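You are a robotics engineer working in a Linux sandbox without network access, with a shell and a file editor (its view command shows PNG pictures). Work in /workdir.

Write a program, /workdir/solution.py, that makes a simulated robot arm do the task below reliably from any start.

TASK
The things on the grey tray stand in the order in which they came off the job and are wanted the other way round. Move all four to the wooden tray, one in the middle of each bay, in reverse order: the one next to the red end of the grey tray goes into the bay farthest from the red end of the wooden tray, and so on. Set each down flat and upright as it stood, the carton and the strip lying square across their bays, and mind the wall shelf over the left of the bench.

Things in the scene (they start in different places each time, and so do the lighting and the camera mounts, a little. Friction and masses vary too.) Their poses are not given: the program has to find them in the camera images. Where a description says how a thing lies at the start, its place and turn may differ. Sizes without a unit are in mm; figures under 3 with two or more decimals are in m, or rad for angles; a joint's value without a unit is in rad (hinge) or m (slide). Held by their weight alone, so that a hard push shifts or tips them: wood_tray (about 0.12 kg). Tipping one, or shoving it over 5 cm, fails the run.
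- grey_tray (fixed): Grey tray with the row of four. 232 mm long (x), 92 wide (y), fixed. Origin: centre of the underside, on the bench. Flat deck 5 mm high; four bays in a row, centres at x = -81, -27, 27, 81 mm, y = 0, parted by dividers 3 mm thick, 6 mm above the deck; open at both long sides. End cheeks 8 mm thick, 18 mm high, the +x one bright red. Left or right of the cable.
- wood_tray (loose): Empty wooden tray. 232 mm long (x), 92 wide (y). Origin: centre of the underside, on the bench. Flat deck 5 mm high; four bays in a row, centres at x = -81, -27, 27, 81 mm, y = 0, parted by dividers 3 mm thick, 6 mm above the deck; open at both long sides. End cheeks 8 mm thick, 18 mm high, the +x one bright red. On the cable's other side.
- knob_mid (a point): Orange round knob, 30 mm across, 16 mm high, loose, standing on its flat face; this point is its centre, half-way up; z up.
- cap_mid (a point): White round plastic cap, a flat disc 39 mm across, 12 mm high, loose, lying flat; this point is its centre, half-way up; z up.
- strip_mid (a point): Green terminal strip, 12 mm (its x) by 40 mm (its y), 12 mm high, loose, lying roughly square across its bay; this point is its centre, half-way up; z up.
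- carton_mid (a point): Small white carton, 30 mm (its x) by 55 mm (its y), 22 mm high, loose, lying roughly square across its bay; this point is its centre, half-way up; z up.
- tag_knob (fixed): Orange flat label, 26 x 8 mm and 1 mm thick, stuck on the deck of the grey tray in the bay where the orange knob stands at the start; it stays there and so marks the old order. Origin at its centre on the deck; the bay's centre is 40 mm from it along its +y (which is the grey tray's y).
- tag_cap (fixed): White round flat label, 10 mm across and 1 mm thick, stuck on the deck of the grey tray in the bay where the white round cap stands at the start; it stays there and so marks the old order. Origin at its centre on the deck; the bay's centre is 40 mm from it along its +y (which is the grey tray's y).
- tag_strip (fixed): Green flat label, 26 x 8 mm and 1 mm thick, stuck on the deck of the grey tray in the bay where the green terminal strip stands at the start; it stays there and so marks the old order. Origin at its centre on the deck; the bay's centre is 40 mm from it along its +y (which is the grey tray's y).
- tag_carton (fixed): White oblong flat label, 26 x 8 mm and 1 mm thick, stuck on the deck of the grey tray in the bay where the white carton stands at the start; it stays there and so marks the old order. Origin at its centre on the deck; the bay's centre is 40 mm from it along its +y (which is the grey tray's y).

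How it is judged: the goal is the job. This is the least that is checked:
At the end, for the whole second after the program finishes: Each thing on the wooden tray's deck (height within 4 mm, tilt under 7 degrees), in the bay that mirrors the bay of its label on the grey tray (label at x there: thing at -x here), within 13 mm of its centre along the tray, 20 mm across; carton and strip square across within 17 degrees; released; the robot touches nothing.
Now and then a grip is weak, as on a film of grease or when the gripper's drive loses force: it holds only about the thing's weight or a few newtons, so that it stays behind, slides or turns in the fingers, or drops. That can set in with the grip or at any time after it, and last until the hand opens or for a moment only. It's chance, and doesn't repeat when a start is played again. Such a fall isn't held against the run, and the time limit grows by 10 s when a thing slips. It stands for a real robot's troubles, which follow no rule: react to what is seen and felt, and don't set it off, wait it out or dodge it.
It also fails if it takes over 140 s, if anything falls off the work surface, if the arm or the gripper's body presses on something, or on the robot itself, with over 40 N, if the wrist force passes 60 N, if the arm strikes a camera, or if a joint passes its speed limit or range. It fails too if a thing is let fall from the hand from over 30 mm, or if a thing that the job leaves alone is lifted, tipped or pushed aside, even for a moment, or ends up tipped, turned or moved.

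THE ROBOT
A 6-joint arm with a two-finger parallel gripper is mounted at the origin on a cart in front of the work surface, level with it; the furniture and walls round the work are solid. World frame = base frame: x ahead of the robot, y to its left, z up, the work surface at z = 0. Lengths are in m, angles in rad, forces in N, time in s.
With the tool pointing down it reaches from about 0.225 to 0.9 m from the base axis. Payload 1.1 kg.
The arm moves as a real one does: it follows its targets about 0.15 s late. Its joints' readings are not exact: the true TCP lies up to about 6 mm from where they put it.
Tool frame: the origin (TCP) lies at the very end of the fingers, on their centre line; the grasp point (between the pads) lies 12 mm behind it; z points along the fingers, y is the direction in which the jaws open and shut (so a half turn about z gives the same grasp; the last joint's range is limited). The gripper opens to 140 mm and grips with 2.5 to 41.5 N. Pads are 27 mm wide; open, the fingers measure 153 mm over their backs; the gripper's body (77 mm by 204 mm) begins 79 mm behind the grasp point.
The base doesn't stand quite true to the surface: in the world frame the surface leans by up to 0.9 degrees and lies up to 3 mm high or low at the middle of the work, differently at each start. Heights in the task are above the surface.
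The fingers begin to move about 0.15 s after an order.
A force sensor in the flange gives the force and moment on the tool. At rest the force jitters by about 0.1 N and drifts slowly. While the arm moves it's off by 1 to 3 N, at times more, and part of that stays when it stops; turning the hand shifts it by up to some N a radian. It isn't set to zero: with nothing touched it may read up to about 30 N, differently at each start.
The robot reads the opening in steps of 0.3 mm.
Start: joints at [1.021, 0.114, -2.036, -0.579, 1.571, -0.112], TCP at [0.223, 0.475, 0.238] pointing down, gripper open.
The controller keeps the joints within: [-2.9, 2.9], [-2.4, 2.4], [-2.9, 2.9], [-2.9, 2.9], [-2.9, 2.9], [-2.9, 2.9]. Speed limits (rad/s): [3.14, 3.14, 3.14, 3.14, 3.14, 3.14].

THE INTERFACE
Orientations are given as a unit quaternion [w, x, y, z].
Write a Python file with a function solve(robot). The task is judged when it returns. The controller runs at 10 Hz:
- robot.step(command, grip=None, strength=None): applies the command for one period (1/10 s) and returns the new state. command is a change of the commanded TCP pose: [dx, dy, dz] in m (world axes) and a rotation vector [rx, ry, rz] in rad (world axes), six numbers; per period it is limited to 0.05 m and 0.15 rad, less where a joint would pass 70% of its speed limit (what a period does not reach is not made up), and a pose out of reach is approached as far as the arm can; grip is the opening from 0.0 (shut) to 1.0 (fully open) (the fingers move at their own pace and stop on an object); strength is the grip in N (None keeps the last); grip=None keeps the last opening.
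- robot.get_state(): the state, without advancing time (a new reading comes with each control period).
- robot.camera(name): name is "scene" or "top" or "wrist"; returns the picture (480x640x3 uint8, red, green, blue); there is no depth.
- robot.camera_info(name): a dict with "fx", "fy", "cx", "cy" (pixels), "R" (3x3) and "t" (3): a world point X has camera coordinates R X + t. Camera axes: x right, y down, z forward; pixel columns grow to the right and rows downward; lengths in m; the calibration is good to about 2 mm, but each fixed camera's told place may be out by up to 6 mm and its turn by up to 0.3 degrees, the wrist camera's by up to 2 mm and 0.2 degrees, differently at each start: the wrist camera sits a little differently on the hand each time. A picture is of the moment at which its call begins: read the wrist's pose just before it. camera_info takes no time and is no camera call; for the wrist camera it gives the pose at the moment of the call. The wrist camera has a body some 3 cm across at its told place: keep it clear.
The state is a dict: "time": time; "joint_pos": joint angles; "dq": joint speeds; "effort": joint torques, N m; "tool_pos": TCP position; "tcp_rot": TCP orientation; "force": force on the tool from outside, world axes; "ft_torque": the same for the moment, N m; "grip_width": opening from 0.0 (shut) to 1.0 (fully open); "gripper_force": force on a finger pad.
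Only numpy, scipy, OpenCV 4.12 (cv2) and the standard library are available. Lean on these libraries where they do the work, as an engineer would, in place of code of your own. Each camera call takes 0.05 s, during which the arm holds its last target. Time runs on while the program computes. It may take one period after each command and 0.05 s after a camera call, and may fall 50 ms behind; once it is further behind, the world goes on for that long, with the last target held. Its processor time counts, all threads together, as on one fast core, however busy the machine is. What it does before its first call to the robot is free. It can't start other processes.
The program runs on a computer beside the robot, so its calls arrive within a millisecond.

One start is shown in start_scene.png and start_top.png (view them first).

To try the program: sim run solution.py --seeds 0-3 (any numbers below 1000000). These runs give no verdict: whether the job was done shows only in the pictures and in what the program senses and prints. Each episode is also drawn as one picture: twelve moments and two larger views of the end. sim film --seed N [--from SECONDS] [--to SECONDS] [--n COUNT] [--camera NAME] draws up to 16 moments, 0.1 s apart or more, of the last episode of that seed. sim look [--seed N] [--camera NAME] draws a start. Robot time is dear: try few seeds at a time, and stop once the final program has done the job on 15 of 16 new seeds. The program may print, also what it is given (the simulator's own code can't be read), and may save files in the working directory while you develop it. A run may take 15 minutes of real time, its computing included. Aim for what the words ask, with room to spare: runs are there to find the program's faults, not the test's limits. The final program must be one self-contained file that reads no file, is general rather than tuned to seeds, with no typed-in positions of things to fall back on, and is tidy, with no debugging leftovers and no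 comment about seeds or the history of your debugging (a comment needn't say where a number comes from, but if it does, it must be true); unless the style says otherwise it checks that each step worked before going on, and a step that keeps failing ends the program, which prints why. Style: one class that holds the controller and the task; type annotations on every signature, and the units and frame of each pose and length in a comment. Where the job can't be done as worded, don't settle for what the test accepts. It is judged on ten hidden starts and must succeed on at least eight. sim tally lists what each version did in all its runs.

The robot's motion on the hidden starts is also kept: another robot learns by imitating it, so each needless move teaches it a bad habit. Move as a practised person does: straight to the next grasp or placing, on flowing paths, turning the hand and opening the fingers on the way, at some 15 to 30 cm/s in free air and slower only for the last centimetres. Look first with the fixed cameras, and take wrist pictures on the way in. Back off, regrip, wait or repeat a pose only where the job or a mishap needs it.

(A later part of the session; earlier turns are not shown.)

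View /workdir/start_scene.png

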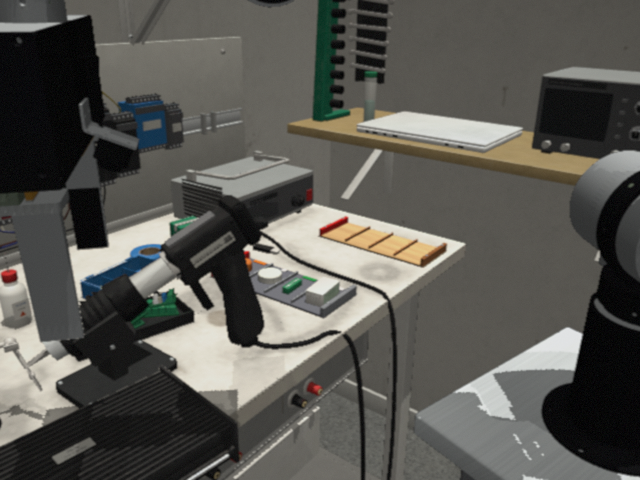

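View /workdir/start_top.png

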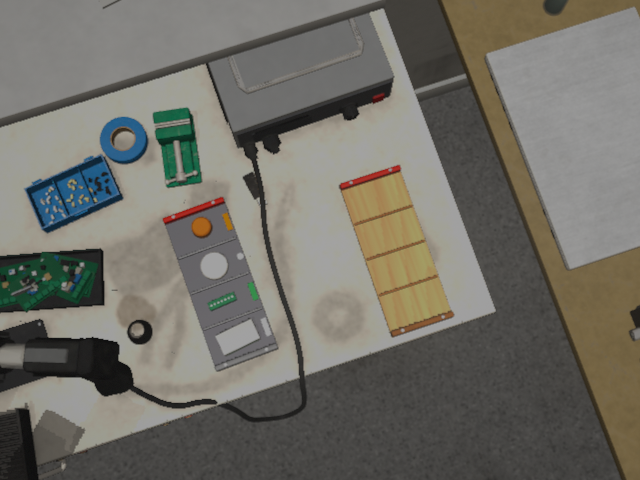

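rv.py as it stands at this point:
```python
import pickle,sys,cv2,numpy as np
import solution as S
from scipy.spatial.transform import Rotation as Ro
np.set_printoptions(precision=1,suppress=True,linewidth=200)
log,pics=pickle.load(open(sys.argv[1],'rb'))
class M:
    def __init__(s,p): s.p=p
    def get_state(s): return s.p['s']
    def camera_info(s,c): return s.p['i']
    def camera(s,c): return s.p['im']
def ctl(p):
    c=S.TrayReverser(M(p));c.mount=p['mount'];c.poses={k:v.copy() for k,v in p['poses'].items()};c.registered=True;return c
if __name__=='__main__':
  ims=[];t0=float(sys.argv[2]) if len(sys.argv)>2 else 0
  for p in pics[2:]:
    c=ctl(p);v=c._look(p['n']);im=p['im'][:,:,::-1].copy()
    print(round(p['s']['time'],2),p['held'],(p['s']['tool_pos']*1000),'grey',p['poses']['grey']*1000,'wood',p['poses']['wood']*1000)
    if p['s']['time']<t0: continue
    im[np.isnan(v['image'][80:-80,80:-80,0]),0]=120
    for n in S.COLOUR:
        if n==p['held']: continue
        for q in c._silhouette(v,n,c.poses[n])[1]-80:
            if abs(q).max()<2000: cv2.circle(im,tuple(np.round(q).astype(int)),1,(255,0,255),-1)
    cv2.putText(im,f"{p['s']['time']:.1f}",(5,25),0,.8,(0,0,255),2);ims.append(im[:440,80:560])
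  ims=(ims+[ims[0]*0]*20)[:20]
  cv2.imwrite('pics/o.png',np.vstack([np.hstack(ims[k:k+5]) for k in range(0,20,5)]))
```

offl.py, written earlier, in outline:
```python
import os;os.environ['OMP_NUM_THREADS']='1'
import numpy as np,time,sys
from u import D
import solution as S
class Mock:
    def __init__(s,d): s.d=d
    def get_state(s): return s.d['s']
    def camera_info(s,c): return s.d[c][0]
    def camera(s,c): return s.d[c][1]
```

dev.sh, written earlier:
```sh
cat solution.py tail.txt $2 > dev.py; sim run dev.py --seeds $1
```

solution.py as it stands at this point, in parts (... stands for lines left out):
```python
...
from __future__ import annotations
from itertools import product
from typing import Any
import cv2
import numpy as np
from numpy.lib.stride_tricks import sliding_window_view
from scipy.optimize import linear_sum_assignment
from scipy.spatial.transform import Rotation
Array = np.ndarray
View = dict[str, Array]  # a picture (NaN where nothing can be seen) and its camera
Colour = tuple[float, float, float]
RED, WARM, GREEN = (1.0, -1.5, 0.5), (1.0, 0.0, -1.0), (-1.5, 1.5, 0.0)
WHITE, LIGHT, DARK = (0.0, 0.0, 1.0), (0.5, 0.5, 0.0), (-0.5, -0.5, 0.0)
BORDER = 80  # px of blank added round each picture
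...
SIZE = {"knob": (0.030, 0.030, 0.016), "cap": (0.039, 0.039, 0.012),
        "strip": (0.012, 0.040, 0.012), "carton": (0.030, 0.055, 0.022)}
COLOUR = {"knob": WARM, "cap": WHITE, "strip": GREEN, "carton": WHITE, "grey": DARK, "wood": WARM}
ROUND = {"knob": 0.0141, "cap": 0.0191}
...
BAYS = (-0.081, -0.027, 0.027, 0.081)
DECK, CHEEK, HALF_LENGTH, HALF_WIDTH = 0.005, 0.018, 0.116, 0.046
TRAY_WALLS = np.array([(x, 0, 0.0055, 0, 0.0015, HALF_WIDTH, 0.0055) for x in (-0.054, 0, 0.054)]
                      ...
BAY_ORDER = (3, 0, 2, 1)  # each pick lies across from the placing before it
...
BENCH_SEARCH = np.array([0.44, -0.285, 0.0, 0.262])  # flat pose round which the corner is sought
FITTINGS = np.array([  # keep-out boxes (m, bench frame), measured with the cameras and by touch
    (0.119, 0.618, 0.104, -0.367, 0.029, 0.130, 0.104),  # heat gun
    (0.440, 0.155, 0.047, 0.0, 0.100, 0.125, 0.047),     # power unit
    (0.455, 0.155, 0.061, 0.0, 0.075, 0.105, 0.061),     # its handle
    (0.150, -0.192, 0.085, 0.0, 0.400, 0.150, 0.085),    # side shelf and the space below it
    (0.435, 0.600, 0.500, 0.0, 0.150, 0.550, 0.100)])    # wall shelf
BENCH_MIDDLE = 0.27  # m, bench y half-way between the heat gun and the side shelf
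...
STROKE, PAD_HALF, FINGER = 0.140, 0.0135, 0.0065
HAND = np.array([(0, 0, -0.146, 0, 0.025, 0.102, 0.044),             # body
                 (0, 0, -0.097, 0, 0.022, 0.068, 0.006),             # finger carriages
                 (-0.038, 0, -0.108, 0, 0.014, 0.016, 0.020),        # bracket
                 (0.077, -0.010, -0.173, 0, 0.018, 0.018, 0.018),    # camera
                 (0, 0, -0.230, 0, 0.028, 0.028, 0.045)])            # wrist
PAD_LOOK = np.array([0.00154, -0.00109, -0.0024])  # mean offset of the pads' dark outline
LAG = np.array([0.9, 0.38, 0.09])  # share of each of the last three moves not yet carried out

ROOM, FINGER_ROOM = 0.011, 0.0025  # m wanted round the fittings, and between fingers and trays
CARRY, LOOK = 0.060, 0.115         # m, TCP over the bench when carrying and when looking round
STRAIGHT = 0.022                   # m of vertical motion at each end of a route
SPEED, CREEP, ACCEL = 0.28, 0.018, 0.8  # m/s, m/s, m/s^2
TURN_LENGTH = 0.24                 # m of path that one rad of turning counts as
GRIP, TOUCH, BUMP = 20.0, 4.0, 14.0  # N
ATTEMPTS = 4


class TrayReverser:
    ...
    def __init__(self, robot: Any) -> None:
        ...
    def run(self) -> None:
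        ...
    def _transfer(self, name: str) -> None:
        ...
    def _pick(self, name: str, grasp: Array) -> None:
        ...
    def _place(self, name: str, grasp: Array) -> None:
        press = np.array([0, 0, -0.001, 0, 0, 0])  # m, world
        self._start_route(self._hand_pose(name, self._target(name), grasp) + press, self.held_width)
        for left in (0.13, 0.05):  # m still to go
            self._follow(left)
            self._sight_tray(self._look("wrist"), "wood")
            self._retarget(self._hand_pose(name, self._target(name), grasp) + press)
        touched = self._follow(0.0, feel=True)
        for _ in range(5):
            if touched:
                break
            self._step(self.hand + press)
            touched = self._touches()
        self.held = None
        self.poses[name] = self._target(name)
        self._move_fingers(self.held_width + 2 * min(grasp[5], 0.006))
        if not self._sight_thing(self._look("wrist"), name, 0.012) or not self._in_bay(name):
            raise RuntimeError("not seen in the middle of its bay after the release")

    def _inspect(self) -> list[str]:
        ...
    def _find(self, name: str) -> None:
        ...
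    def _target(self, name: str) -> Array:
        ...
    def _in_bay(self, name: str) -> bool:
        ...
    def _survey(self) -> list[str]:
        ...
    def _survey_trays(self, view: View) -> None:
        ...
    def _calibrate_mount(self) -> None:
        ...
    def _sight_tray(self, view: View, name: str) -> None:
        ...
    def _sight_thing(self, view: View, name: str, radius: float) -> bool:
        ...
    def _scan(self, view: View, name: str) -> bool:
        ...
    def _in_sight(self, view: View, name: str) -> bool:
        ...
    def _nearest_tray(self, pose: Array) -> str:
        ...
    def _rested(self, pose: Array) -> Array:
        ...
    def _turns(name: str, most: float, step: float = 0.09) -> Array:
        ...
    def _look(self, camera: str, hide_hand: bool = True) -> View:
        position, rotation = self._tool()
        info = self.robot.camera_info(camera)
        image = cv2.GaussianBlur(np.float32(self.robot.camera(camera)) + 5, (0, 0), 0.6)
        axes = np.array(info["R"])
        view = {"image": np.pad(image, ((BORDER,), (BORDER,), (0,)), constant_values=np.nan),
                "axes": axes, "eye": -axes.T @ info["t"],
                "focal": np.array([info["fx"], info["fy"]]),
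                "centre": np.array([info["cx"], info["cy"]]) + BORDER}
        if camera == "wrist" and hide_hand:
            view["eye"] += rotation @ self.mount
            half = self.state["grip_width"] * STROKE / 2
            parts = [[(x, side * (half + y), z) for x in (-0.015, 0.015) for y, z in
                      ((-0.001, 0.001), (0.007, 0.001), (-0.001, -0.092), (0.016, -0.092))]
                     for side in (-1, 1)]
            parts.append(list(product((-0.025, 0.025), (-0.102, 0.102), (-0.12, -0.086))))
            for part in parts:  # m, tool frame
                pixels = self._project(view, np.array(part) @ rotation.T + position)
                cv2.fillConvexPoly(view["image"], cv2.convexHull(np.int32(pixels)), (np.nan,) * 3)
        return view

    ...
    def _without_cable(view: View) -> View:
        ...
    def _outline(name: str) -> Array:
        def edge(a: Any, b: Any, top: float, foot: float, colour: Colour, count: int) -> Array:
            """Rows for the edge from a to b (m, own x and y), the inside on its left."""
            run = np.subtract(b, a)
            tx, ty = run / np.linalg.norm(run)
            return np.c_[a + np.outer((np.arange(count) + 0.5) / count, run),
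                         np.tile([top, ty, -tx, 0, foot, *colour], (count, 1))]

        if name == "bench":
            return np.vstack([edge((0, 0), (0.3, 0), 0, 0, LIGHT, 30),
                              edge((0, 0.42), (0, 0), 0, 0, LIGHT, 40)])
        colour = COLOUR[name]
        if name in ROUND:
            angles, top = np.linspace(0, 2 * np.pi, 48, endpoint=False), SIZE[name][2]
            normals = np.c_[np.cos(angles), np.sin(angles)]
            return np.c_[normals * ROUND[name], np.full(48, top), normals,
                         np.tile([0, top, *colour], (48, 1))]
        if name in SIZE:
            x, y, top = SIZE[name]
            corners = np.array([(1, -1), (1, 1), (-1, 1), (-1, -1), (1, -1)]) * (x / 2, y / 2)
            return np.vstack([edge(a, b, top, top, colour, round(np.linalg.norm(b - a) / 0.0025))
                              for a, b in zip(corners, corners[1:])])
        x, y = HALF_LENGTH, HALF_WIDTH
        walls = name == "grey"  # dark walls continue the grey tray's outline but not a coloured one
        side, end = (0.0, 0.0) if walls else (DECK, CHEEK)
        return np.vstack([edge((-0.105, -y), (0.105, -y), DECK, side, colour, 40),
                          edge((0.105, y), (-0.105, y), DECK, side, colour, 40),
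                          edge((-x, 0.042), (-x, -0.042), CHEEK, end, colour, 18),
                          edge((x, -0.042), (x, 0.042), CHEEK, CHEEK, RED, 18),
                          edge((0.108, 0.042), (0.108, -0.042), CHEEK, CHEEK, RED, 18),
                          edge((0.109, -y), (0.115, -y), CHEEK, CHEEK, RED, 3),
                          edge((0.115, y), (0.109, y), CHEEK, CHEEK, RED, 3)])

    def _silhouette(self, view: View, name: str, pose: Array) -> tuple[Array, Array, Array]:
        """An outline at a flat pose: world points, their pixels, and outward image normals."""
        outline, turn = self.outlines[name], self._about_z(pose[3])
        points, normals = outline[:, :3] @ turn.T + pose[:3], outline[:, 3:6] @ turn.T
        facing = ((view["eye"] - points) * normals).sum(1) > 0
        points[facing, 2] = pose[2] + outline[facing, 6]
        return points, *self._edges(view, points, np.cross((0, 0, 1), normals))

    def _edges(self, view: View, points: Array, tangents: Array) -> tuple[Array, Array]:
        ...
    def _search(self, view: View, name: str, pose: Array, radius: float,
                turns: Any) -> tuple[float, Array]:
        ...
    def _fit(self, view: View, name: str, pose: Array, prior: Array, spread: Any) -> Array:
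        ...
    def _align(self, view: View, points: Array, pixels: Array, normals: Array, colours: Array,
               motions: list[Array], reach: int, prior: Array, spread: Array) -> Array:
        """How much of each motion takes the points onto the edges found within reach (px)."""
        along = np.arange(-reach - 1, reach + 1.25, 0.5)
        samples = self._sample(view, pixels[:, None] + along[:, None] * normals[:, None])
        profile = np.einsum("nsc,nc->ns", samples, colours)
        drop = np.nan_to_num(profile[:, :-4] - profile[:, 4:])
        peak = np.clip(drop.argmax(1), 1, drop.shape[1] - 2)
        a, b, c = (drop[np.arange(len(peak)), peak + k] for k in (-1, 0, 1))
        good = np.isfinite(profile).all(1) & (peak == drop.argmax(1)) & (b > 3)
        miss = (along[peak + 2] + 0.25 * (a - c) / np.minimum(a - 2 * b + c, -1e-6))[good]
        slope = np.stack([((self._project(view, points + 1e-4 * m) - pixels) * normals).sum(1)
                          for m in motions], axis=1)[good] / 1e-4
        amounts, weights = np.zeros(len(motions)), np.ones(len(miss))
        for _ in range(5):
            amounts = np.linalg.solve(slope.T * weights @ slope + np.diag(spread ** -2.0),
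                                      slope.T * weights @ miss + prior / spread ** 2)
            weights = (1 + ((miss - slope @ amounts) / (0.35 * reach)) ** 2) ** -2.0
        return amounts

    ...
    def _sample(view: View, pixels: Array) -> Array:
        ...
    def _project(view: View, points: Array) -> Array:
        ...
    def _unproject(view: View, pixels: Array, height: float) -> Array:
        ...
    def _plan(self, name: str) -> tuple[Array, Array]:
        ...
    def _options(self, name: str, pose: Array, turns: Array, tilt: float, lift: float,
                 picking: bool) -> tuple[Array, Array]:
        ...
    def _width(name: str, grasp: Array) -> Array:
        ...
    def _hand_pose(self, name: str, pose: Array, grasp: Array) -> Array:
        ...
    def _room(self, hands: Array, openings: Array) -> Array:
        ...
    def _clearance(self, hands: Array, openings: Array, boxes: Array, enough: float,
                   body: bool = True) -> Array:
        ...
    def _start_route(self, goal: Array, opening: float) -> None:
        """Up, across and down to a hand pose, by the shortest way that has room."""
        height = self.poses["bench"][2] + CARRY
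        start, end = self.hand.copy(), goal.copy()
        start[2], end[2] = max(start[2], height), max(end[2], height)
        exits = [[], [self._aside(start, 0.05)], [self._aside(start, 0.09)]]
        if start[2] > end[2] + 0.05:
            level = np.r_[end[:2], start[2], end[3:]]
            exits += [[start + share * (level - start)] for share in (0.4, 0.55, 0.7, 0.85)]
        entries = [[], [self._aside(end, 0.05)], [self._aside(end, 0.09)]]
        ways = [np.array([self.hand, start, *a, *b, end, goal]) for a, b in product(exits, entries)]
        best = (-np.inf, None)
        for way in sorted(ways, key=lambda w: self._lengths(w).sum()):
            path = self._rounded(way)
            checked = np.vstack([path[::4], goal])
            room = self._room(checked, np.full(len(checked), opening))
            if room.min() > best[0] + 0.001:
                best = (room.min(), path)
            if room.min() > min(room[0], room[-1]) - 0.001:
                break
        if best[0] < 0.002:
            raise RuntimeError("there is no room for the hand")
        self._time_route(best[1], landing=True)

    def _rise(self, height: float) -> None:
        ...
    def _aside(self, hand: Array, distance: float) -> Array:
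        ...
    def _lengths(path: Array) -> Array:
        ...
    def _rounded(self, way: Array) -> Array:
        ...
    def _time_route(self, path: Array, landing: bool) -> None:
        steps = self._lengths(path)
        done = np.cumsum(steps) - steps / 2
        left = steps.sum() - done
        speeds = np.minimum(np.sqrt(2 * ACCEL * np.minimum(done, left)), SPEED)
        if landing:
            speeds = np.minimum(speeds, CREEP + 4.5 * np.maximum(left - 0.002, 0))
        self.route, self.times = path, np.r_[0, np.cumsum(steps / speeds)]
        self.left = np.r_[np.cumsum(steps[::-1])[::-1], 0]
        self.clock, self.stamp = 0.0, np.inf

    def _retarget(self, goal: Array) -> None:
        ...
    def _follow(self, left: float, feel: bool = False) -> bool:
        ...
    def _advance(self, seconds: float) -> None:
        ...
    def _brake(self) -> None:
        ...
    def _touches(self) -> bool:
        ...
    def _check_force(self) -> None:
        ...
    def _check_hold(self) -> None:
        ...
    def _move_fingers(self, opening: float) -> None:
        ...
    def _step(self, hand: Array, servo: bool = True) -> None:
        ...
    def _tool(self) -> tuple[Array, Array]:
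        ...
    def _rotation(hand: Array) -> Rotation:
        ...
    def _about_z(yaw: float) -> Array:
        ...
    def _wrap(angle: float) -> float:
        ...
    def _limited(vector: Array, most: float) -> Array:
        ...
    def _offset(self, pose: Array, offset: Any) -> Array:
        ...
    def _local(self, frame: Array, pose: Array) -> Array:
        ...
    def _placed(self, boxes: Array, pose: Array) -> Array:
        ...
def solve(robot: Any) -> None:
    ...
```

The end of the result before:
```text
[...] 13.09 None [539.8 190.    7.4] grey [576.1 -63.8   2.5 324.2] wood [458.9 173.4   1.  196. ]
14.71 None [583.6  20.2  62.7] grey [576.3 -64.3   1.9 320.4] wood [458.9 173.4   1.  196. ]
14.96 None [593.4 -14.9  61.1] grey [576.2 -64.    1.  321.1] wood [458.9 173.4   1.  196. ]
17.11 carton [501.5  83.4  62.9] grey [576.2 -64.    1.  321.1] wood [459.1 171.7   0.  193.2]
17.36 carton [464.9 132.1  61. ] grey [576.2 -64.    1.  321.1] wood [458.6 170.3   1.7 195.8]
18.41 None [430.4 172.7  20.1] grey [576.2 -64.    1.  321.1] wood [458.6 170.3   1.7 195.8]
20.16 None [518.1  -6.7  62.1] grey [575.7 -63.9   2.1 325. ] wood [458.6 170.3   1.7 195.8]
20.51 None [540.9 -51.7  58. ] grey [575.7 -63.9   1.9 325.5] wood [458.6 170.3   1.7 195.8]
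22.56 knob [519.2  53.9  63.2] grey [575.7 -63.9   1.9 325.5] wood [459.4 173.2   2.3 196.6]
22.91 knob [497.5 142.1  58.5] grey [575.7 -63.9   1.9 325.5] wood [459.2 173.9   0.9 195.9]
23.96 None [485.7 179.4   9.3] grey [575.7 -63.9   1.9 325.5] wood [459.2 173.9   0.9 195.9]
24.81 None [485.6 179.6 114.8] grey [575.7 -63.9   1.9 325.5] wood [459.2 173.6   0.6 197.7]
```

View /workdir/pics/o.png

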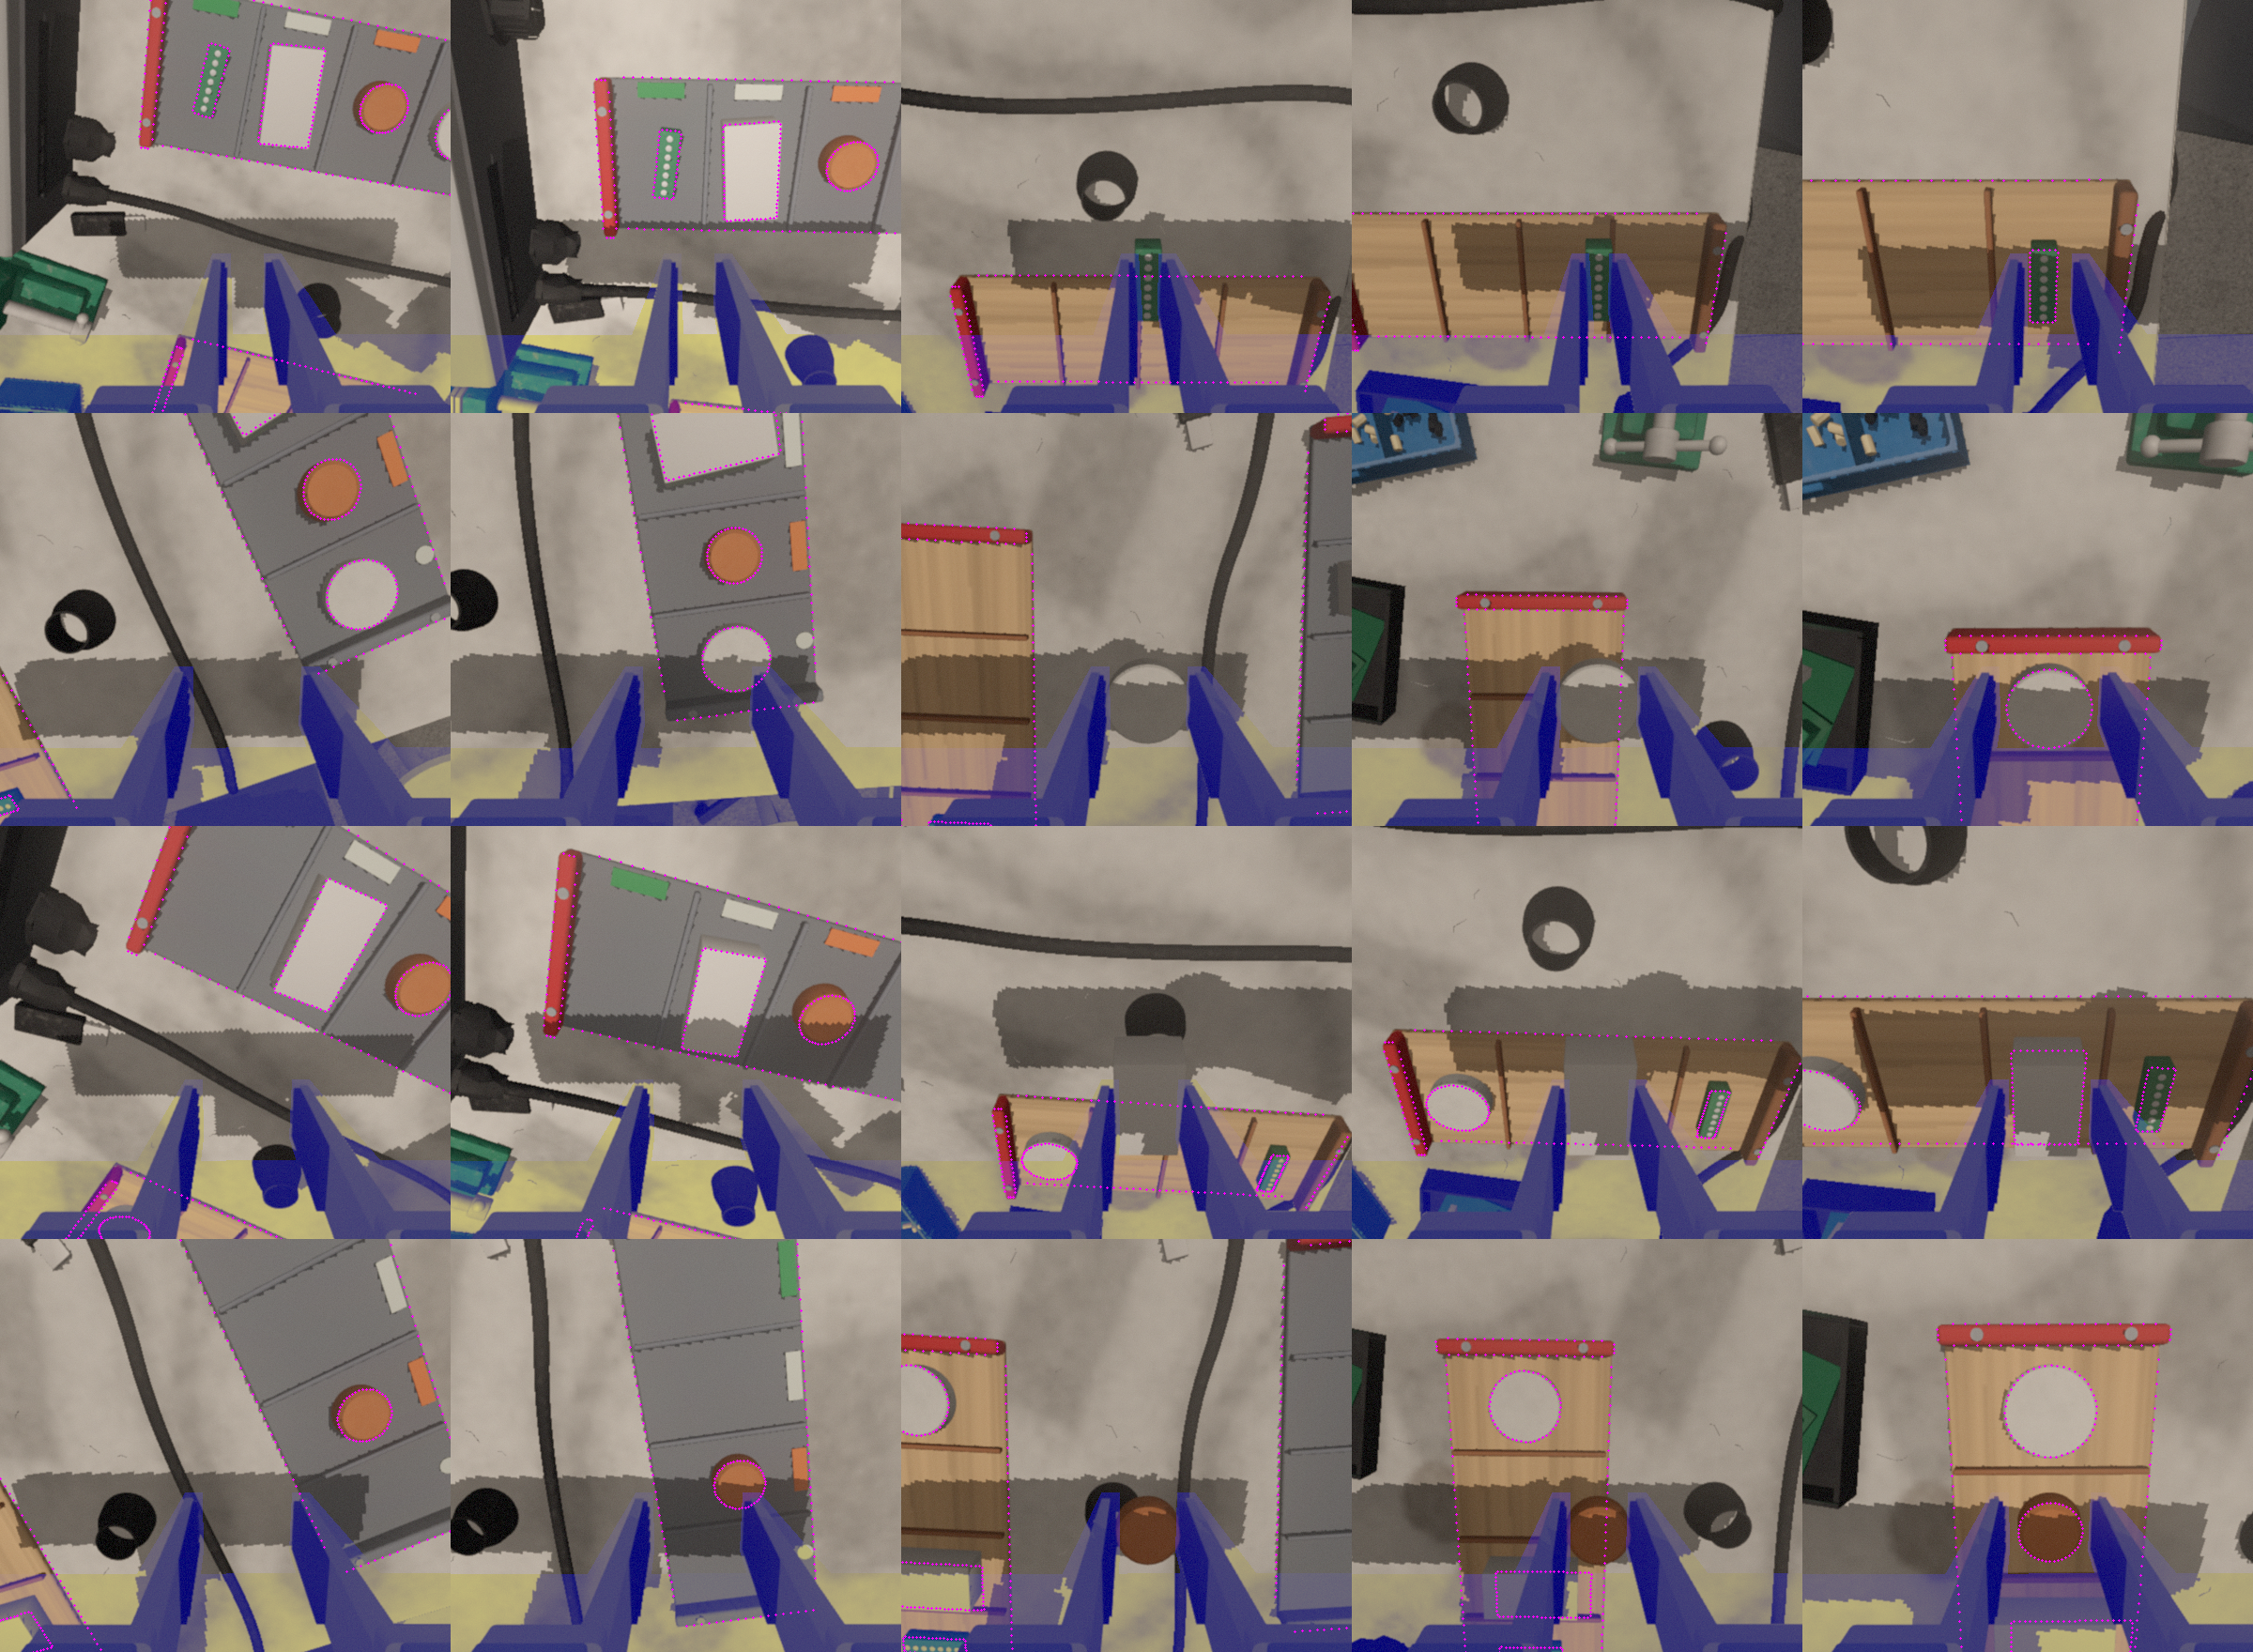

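```bash
cd /workdir; python3 - <<'E'
s=open('solution.py').read()
def rep(a,b):
    global s
    assert s.count(a)==1,a
    s=s.replace(a,b)
rep("product((-0.025, 0.025), (-0.102, 0.102), (-0.12, -0.086))","product((-0.025, 0.017), (-0.102, 0.102), (-0.13, -0.091))")
a=s.index("        colour = COLOUR[name]\n        if name in ROUND:");b=s.index("    def _silhouette")
s=s[:a]+'''        if name in SIZE:
            x, y, top = SIZE[name]
            if name in ROUND:
                angles = np.linspace(0, 2 * np.pi, 61)
                corners = np.c_[np.cos(angles), np.sin(angles)] * ROUND[name]
            else:
                corners = np.array([(1, -1), (1, 1), (-1, 1), (-1, -1), (1, -1)]) * (x / 2, y / 2)
            rows = np.vstack([edge(a, b, top, top, COLOUR[name], round(np.linalg.norm(b - a) / 0.002))
                              for a, b in zip(corners, corners[1:])])
            rows[::2, 6] = 0.0  # a wall shows its upper or its lower edge, depending on the light
            return rows
        x, y, colour = HALF_LENGTH, HALF_WIDTH, COLOUR[name]
        foot = 0.0 if name == "grey" else DECK  # dark walls extend only the dark tray's outline
        rows = [edge((-0.105, -y), (0.105, -y), DECK, foot, colour, 40),
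                edge((0.105, y), (-0.105, y), DECK, foot, colour, 40),
                edge((x, -0.042), (x, 0.042), CHEEK, CHEEK, RED, 18),
                edge((0.108, 0.042), (0.108, -0.042), CHEEK, CHEEK, RED, 18),
                edge((0.109, -y), (0.115, -y), CHEEK, CHEEK, RED, 3),
                edge((0.115, y), (0.109, y), CHEEK, CHEEK, RED, 3)]
        if name == "wood":  # the grey tray's plain cheek can be as light as the bench
            rows.append(edge((-x, 0.042), (-x, -0.042), CHEEK, CHEEK, colour, 18))
        return np.vstack(rows)

'''+s[b:]
rep("""        press = np.array([0, 0, -0.001, 0, 0, 0])  # m, world
        self._start_route(self._hand_pose(name, self._target(name), grasp) + press, self.held_width)""","""        self._start_route(self._hand_pose(name, self._target(name), grasp), self.held_width)""")
rep("self._target(name), grasp) + press)","self._target(name), grasp))")
rep("""        for _ in range(5):
            if touched:
                break
            self._step(self.hand + press)""","""        for _ in range(5):
            if touched:
                break
            self._step(self.hand - (0, 0, 0.0012, 0, 0, 0))""")
rep("0.28, 0.018, 0.8","0.28, 0.016, 0.8")
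rep("np.maximum(left - 0.002, 0)","np.maximum(left - 0.0025, 0)")
rep("""            exits += [[start + share * (level - start)] for share in (0.4, 0.55, 0.7, 0.85)]""","""            exits += [[start + share * (level - start) - (0, 0, drop, 0, 0, 0)]
                      for share in (0.45, 0.6, 0.7, 0.8) for drop in (0.0, 0.03)]""")
open('solution.py','w').write(s)
E
python3 offl.py | grep -E "route -?[0-9] |^\[|Err|room [0-9] "
cat > replay.py <<'E'
from rv import *
for k in range(2,len(pics)):
    p=pics[k];c=ctl(dict(p,poses=pics[k-1]['poses'] if k>2 else p['poses']));v=c._look('wrist');o=''
    for t in ('grey','wood'):
        if c._nearest_tray(np.r_[p['s']['tool_pos'],0])==t: c._sight_tray(v,t);o+=f"{t} {c.poses[t]*1000} "
    for n in S.SIZE:
        if n!=p['held'] and c._in_sight(v,n):
            c.poses[n]=p['poses'][n];sc=c._search(v,n,c._rested(c.poses[n]),.008,c._turns(n,.27))[0];ok=c._sight_thing(v,n,.008);o+=f"| {n} {c.poses[n][:2]*1000} {sc:.2f}"
    print(round(p['s']['time'],1),o)
E
python3 replay.py r/3199_13396.pkl;python3 replay.py r/3359_13349.pkl
cat > prof.py <<'E'
from rv import *
t=np.array([l['time'] for l in log]);X=np.array([l['tool_pos'] for l in log]);F=np.array([l['force']-l['ff'] for l in log])
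im=np.full((900,1900,3),255,'u1');sx=1880/t[-1]
def pl(t,y,y0,k,c): cv2.polylines(im,[np.c_[t*sx,y0-y*k].astype('i4')],False,c,1);cv2.line(im,(0,y0),(1900,y0),(200,200,200))
pl(t[1:],np.linalg.norm(np.diff(X,axis=0),axis=1)/np.diff(t),300,800,(0,0,0));pl(t,X[:,2],550,1000,(255,0,0));pl(t,np.array([l['grip_width'] for l in log]),550,140,(0,150,0))
pl(t,F[:,2],800,10,(0,0,255));pl(t,np.linalg.norm(F[:,:2],axis=1),800,10,(0,150,0));pl(t,np.array([l['gripper_force'] for l in log]),890,3,(150,0,150))
for k in range(int(t[-1])+1): cv2.putText(im,str(k),(int(k*sx),320),0,.5,(0,0,0))
cv2.imwrite('pics/p.png',im)
for a,b in zip(log,log[1:]):
    if b['held'] and not a['held']: print(a['time'],(a['tool_pos']-a['end'][:3])*1000,a['trim']*1000,a['grip_width']*140,a['force']-a['ff'])
E
python3 prof.py r/3359_13349.pkl
```

View /workdir/pics/p.png

```text
    carton -0.027  | [  0. -20.   0.] [5. 0. 7.] room 11 f 10.0 route 11 1.9s | [  0. -20.   3.] [ 5. -5.  7.] room 9 f 8.8 route 9 1.9s 0.04
    cap -0.081  | [0. 0. 0.] [3. 0. 7.] room 11 f 8.9 route 8 3.1s | [0. 0. 0.] [3. 0. 7.] room 11 f 10.0 route 11 2.1s 0.01
    cap -0.081  | [0. 0. 0.] [3. 0. 7.] room 11 f 9.2 route 5 3.0s | [0. 0. 0.] [3. 0. 7.] room 11 f 10.0 route 11 1.9s 0.01
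[0.009 0.003 0.005 0.001 0.002] [0.011 0.01  0.011 0.101 0.049] [0.011 0.01  0.011 0.01  0.002]
2.5 grey [547.9  34.5   3.8 108. ] | carton [626.8  44. ] 0.55
2.8 grey [548.2  35.1   4.4 107.5] | cap [573.6  33.1] 0.57| carton [626.8  44.1] 0.49
4.8 wood [ 585.2 -121.1    3.5  270.3] | cap [574.1  33.6] 0.63| strip [520.8  36.3] 0.65
5.0 wood [ 585.3 -121.4    2.8  272. ] | knob [471.4  31.6] 0.70| cap [574.5  33.7] 0.68| strip [520.9  36.2] 0.68
6.2 wood [ 586.  -121.6    2.9  276.1] 
6.8 wood [ 586.  -121.7    2.8  274.9] | knob [471.4  31.4] 0.72| cap [574.7  33.5] 0.69| strip [521.   36.1] 0.74| carton [ 507.1 -143.8] 0.55
7.2 grey [555.6  35.4   4.8 108.2] | cap [574.8  33.2] 0.73| strip [521.1  36.1] 0.77
9.0 grey [547.9  34.6   5.3 109.5] | cap [574.3  33.3] 0.60| strip [521.3  36. ] 0.67
9.3 wood [ 586.2 -121.2    3.1  275.9] | cap [573.8  33.8] 0.61
10.4 wood [ 586.2 -121.1    3.5  278.1] 
11.1 wood [ 586.2 -121.1    3.3  275.7] | knob [ 661.4 -100.2] 0.51| cap [573.8  33.9] 0.64
11.3 grey [548.4  34.8   5.4 109.5] | knob [661.6 -99.9] 0.46
13.1 grey [548.   34.7   5.4 109.2] | knob [ 661.6 -100. ] 0.45
13.3 wood [ 585.8 -121.4    3.1  274.9] | knob [ 661.5 -100.4] 0.47| strip [521.3  35.9] 0.68
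14.3 wood [ 585.8 -121.4    3.2  276.2] | knob [ 661.6 -100.7] 0.56
15.0 wood [ 583.8 -122.1    3.   275.1] | knob [ 661.5 -100.5] 0.46| strip [521.3  35.8] 0.68
15.3 grey [548.7  34.8   4.9 108.7] | cap [ 556.5 -130.2] 0.53
17.1 grey [547.9  34.7   5.2 109.5] | knob [ 661.5 -100. ] 0.44| cap [ 556.4 -130.2] 0.54
17.4 wood [ 585.7 -121.4    3.1  275. ] | knob [ 661.5 -100.3] 0.47
18.5 wood [ 585.8 -121.2    3.3  276.2] | knob [ 661.7 -100.5] 0.55
19.4 wood [ 585.7 -121.3    2.7  276. ] | knob [ 661.5 -100.5] 0.63| cap [ 555.5 -129.7] 0.56| strip [ 611.8 -114.6] 0.76
3.4 grey [576.6 -64.3   2.1 322. ] | knob [552.9 -75.1] 0.75| cap [495.6 -89.9] 0.48| strip [649.8 -39.4] 0.79| carton [604.9 -53.6] 0.48
3.7 grey [576.5 -64.2   1.5 321.3] | knob [552.7 -75.4] 0.73| cap [497.5 -89.3] 0.35| strip [650.1 -40. ] 0.77| carton [604.6 -53.4] 0.42
6.0 wood [459.7 170.7   1.7 194.9] 
6.3 wood [458.9 171.3   2.7 195.7] 
7.3 wood [460.6 171.5   3.3 194.1] 
9.1 grey [576.3 -63.6   2.7 324.3] | knob [551.8 -74.4] 0.78| cap [496.1 -89.6] 0.54
9.4 grey [576.4 -63.7   2.3 323.9] | knob [551.8 -74.6] 0.80| cap [495.4 -89.4] 0.56
11.5 wood [459.3 173.1   1.9 194. ] | knob [551.7 -73.6] 0.72
11.8 wood [459.  173.3   1.2 196.1] 
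13.1 wood [458.8 173.4   0.5 196.7] 
14.7 grey [576.4 -64.2   1.8 320.4] | knob [552.9 -75. ] 0.72| carton [604.7 -53.5] 0.47
15.0 grey [576.2 -64.    1.  321.1] | knob [552.4 -75.4] 0.71| carton [604.5 -53.3] 0.41
17.1 wood [458.5 170.9   1.7 203.5] 
17.4 wood [458.6 170.3   1.7 195.8] | cap [538.5 189.3] 0.48| strip [381.9 158.2] 0.66
18.4 wood [459.5 171.5   1.7 195.4] | cap [539.7 190.2] 0.50| strip [382.6 160.8] 0.60
20.2 grey [576.1 -63.7   2.2 325.2] | knob [552.3 -74.4] 0.77
20.5 grey [575.7 -63.9   1.9 325.1] | knob [552.  -74.6] 0.78
22.6 wood [459.4 173.1   2.5 196.3] | cap [538.8 190.2] 0.42| carton [432.2 167.2] 0.48
22.9 wood [459.2 173.9   1.  196.7] | cap [538.4 190.8] 0.64
24.0 wood [459.3 173.9   1.  196.5] | cap [538.4 190.6] 0.62
24.8 wood [459.2 173.6   0.6 198.8] | knob [487.1 179.9] 0.39| cap [538.3 190.5] 0.66| strip [381.  159.2] 0.74| carton [431.1 166.3] 0.61
4.8417 [ 1.1 -0.1  0.2] [ 0.1 -0.3 -1.5] 11.73417358922945 [-0.4  0.1  1.4]
10.4917 [ 0.6 -0.6  0. ] [-0.  -1.3 -1.4] 38.29046118590662 [-0.1  0.1  0.8]
16.1083 [ 0.1 -0.5  0.1] [-0.5 -1.2 -1.3] 29.64422801489545 [-0.7  0.1  1.2]
21.6583 [ 0.5 -0.6 -0. ] [-0.  -1.3 -1.4] 29.335433973073624 [-0.3  0.3  1.2]
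```

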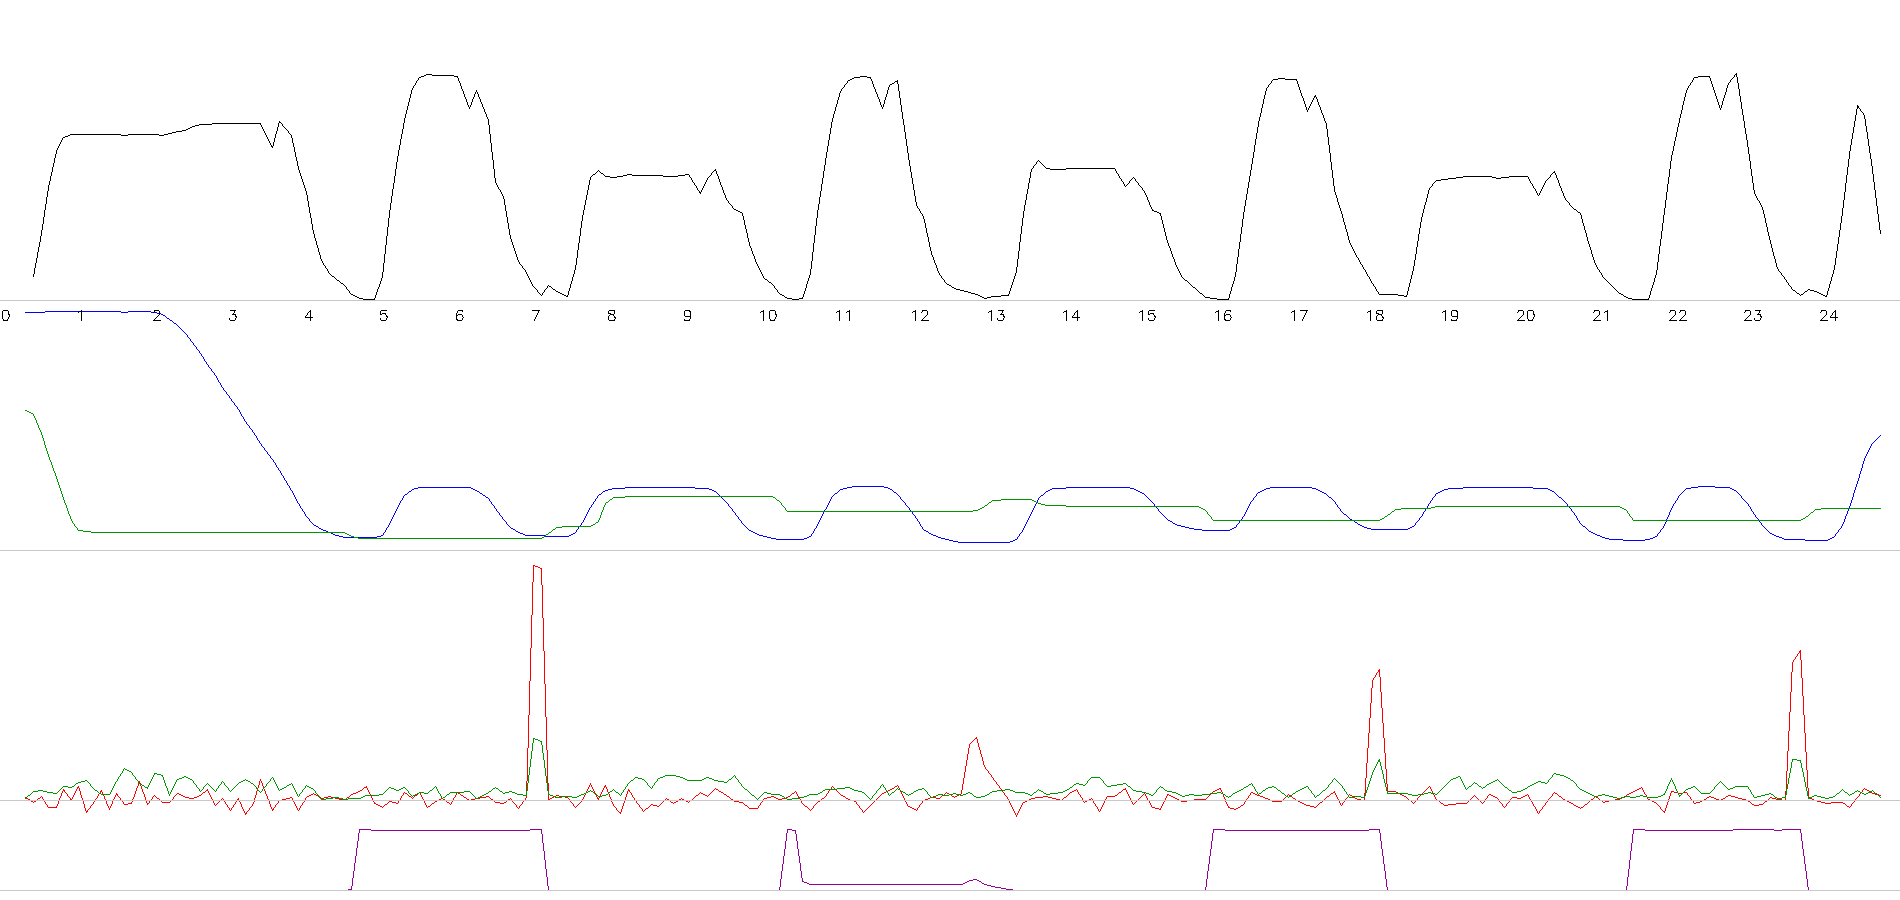

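```bash
cd /workdir; cat > t1.py <<'E'
from offl import *
for k in (14,20):
    c=S.TrayReverser(Mock(D[k]));todo=c._survey();n=todo[0];a,b=c._plan(n);h=c._hand_pose(n,c.poses[n],a);c._start_route(h,.053)
    F=c._placed(S.FITTINGS,c.poses['bench'])
    for p in c.route[::14]: print(p,[round(c._clearance(p[None],np.array([.053]),F[[i]],.1)[0]*1000) for i in (0,4)])
E
python3 t1.py; sh dev.sh 4,8,20,33
```

```text
[0.222 0.475 0.238 1.133 0.    0.   ] [100, 100]
[0.241 0.459 0.238 1.08  0.    0.   ] [98, 100]
[0.259 0.442 0.238 1.027 0.    0.   ] [78, 100]
[0.277 0.425 0.238 0.973 0.    0.   ] [58, 100]
[0.296 0.409 0.238 0.92  0.    0.   ] [38, 100]
[0.314 0.392 0.238 0.867 0.    0.   ] [30, 100]
[0.333 0.376 0.238 0.814 0.    0.   ] [30, 100]
[0.351 0.359 0.238 0.761 0.    0.   ] [30, 100]
[0.369 0.343 0.238 0.707 0.    0.   ] [30, 100]
[0.388 0.326 0.238 0.654 0.    0.   ] [30, 85]
[0.406 0.309 0.238 0.601 0.    0.   ] [30, 70]
[0.424 0.293 0.237 0.548 0.    0.   ] [29, 56]
[0.442 0.276 0.233 0.495 0.    0.   ] [25, 41]
[0.46  0.261 0.224 0.445 0.    0.   ] [18, 28]
[0.476 0.246 0.212 0.397 0.    0.   ] [37, 16]
[0.491 0.232 0.197 0.353 0.    0.   ] [55, 12]
[0.505 0.22  0.178 0.313 0.    0.   ] [58, 31]
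[0.517 0.208 0.157 0.277 0.    0.   ] [51, 52]
[0.53  0.197 0.137 0.242 0.    0.   ] [65, 43]
[0.542 0.186 0.116 0.206 0.    0.   ] [82, 33]
[0.554 0.176 0.094 0.173 0.    0.   ] [95, 31]
[0.564 0.166 0.072 0.142 0.    0.   ] [100, 53]
[0.573 0.158 0.047 0.117 0.    0.   ] [100, 78]
[0.575 0.156 0.02  0.11  0.    0.   ] [100, 100]
[0.222 0.475 0.238 1.133 0.    0.   ] [100, 100]
[0.241 0.459 0.236 1.079 0.    0.   ] [100, 100]
[0.26  0.444 0.234 1.026 0.    0.   ] [83, 100]
[0.279 0.428 0.232 0.972 0.    0.   ] [63, 100]
[0.298 0.412 0.23  0.919 0.    0.   ] [43, 100]
[0.316 0.396 0.228 0.865 0.    0.   ] [23, 100]
[0.335 0.38  0.226 0.812 0.    0.   ] [18, 100]
[0.354 0.364 0.224 0.758 0.    0.   ] [16, 100]
[0.373 0.348 0.222 0.705 0.    0.   ] [14, 98]
[0.392 0.332 0.22  0.651 0.    0.   ] [12, 82]
[0.41  0.316 0.218 0.598 0.    0.   ] [10, 67]
[0.429 0.3   0.216 0.544 0.    0.   ] [8, 51]
[0.448 0.285 0.214 0.491 0.    0.   ] [6, 36]
[0.466 0.269 0.21  0.438 0.    0.   ] [19, 22]
[0.485 0.254 0.202 0.386 0.    0.   ] [40, 8]
[0.501 0.239 0.19  0.338 0.    0.   ] [59, 19]
[0.517 0.226 0.174 0.294 0.    0.   ] [54, 35]
[0.531 0.215 0.155 0.255 0.    0.   ] [58, 40]
[0.542 0.205 0.133 0.222 0.    0.   ] [73, 31]
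[0.553 0.196 0.111 0.191 0.    0.   ] [87, 22]
[0.563 0.187 0.087 0.163 0.    0.   ] [98, 38]
[0.572 0.18  0.062 0.138 0.    0.   ] [100, 63]
[0.577 0.175 0.036 0.122 0.    0.   ] [100, 89]
[0.578 0.175 0.008 0.121 0.    0.   ] [100, 100]
seed 4: ran (31.6 s, 0.05 s of it while the program computed)
  peaks (forces smoothed over 0.04 s; joint_speed as a share of its limit): {'wrist_N': 9.81, 'joint_speed': 0.22}
  printed:
    0.0 knob -0.081 [0. 0. 0.] [3. 0. 7.] -> [0. 0. 0.] [3. 0. 7.]
    knob: slipped out of the fingers
    5.0 knob -0.081 [0. 0. 0.] [3. 0. 7.] -> [0. 0. 0.] [3. 0. 7.]
    knob: slipped out of the fingers
    8.0 knob -0.081 [0. 0. 0.] [3. 0. 7.] -> [0. 0. 0.] [3. 0. 7.]
        touch place dz 1.5 F [-1.1  0.6  6.6]
    11.9 carton 0.081 [0. 0. 0.] [5. 0. 7.] -> [0. 0. 0.] [5. 0. 7.]
        touch place dz -0.4 F [-2.7  0.6  4.4]
    carton: not seen in the middle of its bay after the release
    17.2 carton 0.081 [0. 0. 0.] [5. 0. 7.] -> [0. 0. 0.] [5. 0. 7.]
        touch place dz 0.3 F [-1.7  0.7  6.3]
    20.4 cap -0.027 [0. 0. 0.] [3. 0. 7.] -> [0. 0. 0.] [3. 0. 7.]
        touch place dz 0.6 F [-0.8  0.6  5.7]
    24.9 strip 0.027 [0. 0. 0.] [3. 0. 7.] -> [0. 0. 0.] [3. 0. 7.]
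        touch place dz -0.0 F [-1.   1.   5.3]
    Done
    carton [1.7 0.3] 0  strip [ 1.6 -0.4] 1  cap [ 1.7 -0.2] 0  knob [-1.3  0.2] 0
    r/3332_13338.pkl
seed 8: ran (26.32 s, 0.07 s of it while the program computed)
  peaks (forces smoothed over 0.04 s; joint_speed as a share of its limit): {'wrist_N': 8.78, 'joint_speed': 0.26}
  printed:
    0.0 carton -0.081 [0. 0. 0.] [5. 0. 7.] -> [0. 0. 0.] [5. 0. 7.]
        touch place dz -0.6 F [-1.8  1.   5.7]
    6.3 knob 0.081 [0. 0. 0.] [3. 0. 7.] -> [0. 0. 0.] [3. 0. 7.]
        touch place dz -1.3 F [-2.   0.3  5.6]
    11.0 strip -0.027 [0. 0. 0.] [3. 0. 7.] -> [0. 0. 0.] [3. 0. 7.]
    strip: slipped out of the fingers
    14.5 strip -0.027 [0. 0. 0.] [3. 0. 7.] -> [0. 0. 0.] [3. 0. 7.]
        touch place dz 0.5 F [-1.4  0.5  6.5]
    18.2 cap 0.027 [0. 0. 0.] [3. 0. 7.] -> [0. 0. 0.] [3. 0. 7.]
    cap: not seen where it was expected
    20.4 cap 0.027 [0. 0. 0.] [3. 0. 7.] -> [0. 0. 0.] [3. 0. 7.]
        touch place dz 0.4 F [-1.5  0.6  6.7]
    Done
    knob [1.4 0.4] 2  cap [ 1.9 -2. ] 0  strip [-1.2 -2.1] -0  carton [-1.  -0.7] 1
    r/3018_13518.pkl
seed 20: ran (25.1 s, 0.15 s of it while the program computed)
  peaks (forces smoothed over 0.04 s; joint_speed as a share of its limit): {'wrist_N': 17.25, 'joint_speed': 0.23}
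  printed:
    0.0 carton -0.081 [0. 0. 0.] [5. 0. 7.] -> [0. 0. 0.] [5. 0. 7.]
        touch place dz 1.0 F [-5.5 -0.6 16.9]
    7.2 strip 0.081 [0. 0. 0.] [3. 0. 7.] -> [0. 0. 0.] [3. 0. 7.]
        touch place dz 2.8 F [-1.7 -0.9  6.4]
    12.3 cap -0.027 [  0. -20.   0.] [3. 0. 7.] -> [-11. -20.   0.] [3. 0. 7.]
        touch place dz -0.7 F [-2.7 -1.  12.4]
    17.6 knob 0.027 [0. 0. 0.] [3. 0. 7.] -> [0. 0. 0.] [3. 0. 7.]
        touch place dz 2.4 F [-4.  -1.3 14.7]
    Done
    strip [3.1 0.4] -1  knob [0.9 0.8] 0  cap [0.2 0.3] 0  carton [-1.   0.8] -0
    r/3138_13551.pkl
seed 33: ran (21.48 s, 0.13 s of it while the program computed)
  peaks (forces smoothed over 0.04 s; joint_speed as a share of its limit): {'wrist_N': 24.67, 'joint_speed': 0.35}
  printed:
    0.0 cap -0.081 [ 0. 20.  0.] [3. 0. 7.] -> [22. 20.  0.] [3. 0. 7.]
        touch place dz 4.1 F [-0.9 -0.6  7.2]
    6.4 strip 0.081 [0. 0. 0.] [3. 0. 7.] -> [0. 0. 0.] [3. 0. 7.]
        touch place dz 1.4 F [-0.1 -0.1  4.7]
    11.0 knob -0.027 [0. 0. 0.] [3. 0. 7.] -> [-11.   0.   0.] [3. 0. 7.]
        touch place dz 4.6 F [-6.3 -1.9 21.7]
    15.1 carton 0.027 [0. 0. 0.] [5. 0. 7.] -> [0. 0. 0.] [5. 0. 7.]
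        touch place dz 3.4 F [-2.5 -1.1  9.3]
    Done
    strip [2.9 1.8] -1  carton [5.  1.5] 2  knob [4.2 2.5] -0  cap [-0.4  1.8] 0
    r/3359_13565.pkl
seed 4 drawn, picture: /workdir/pics/film_46_4.png
seed 8 drawn, picture: /workdir/pics/film_46_8.png
seed 20 drawn, picture: /workdir/pics/film_46_20.png
seed 33 drawn, picture: /workdir/pics/film_46_33.png
4 run
```

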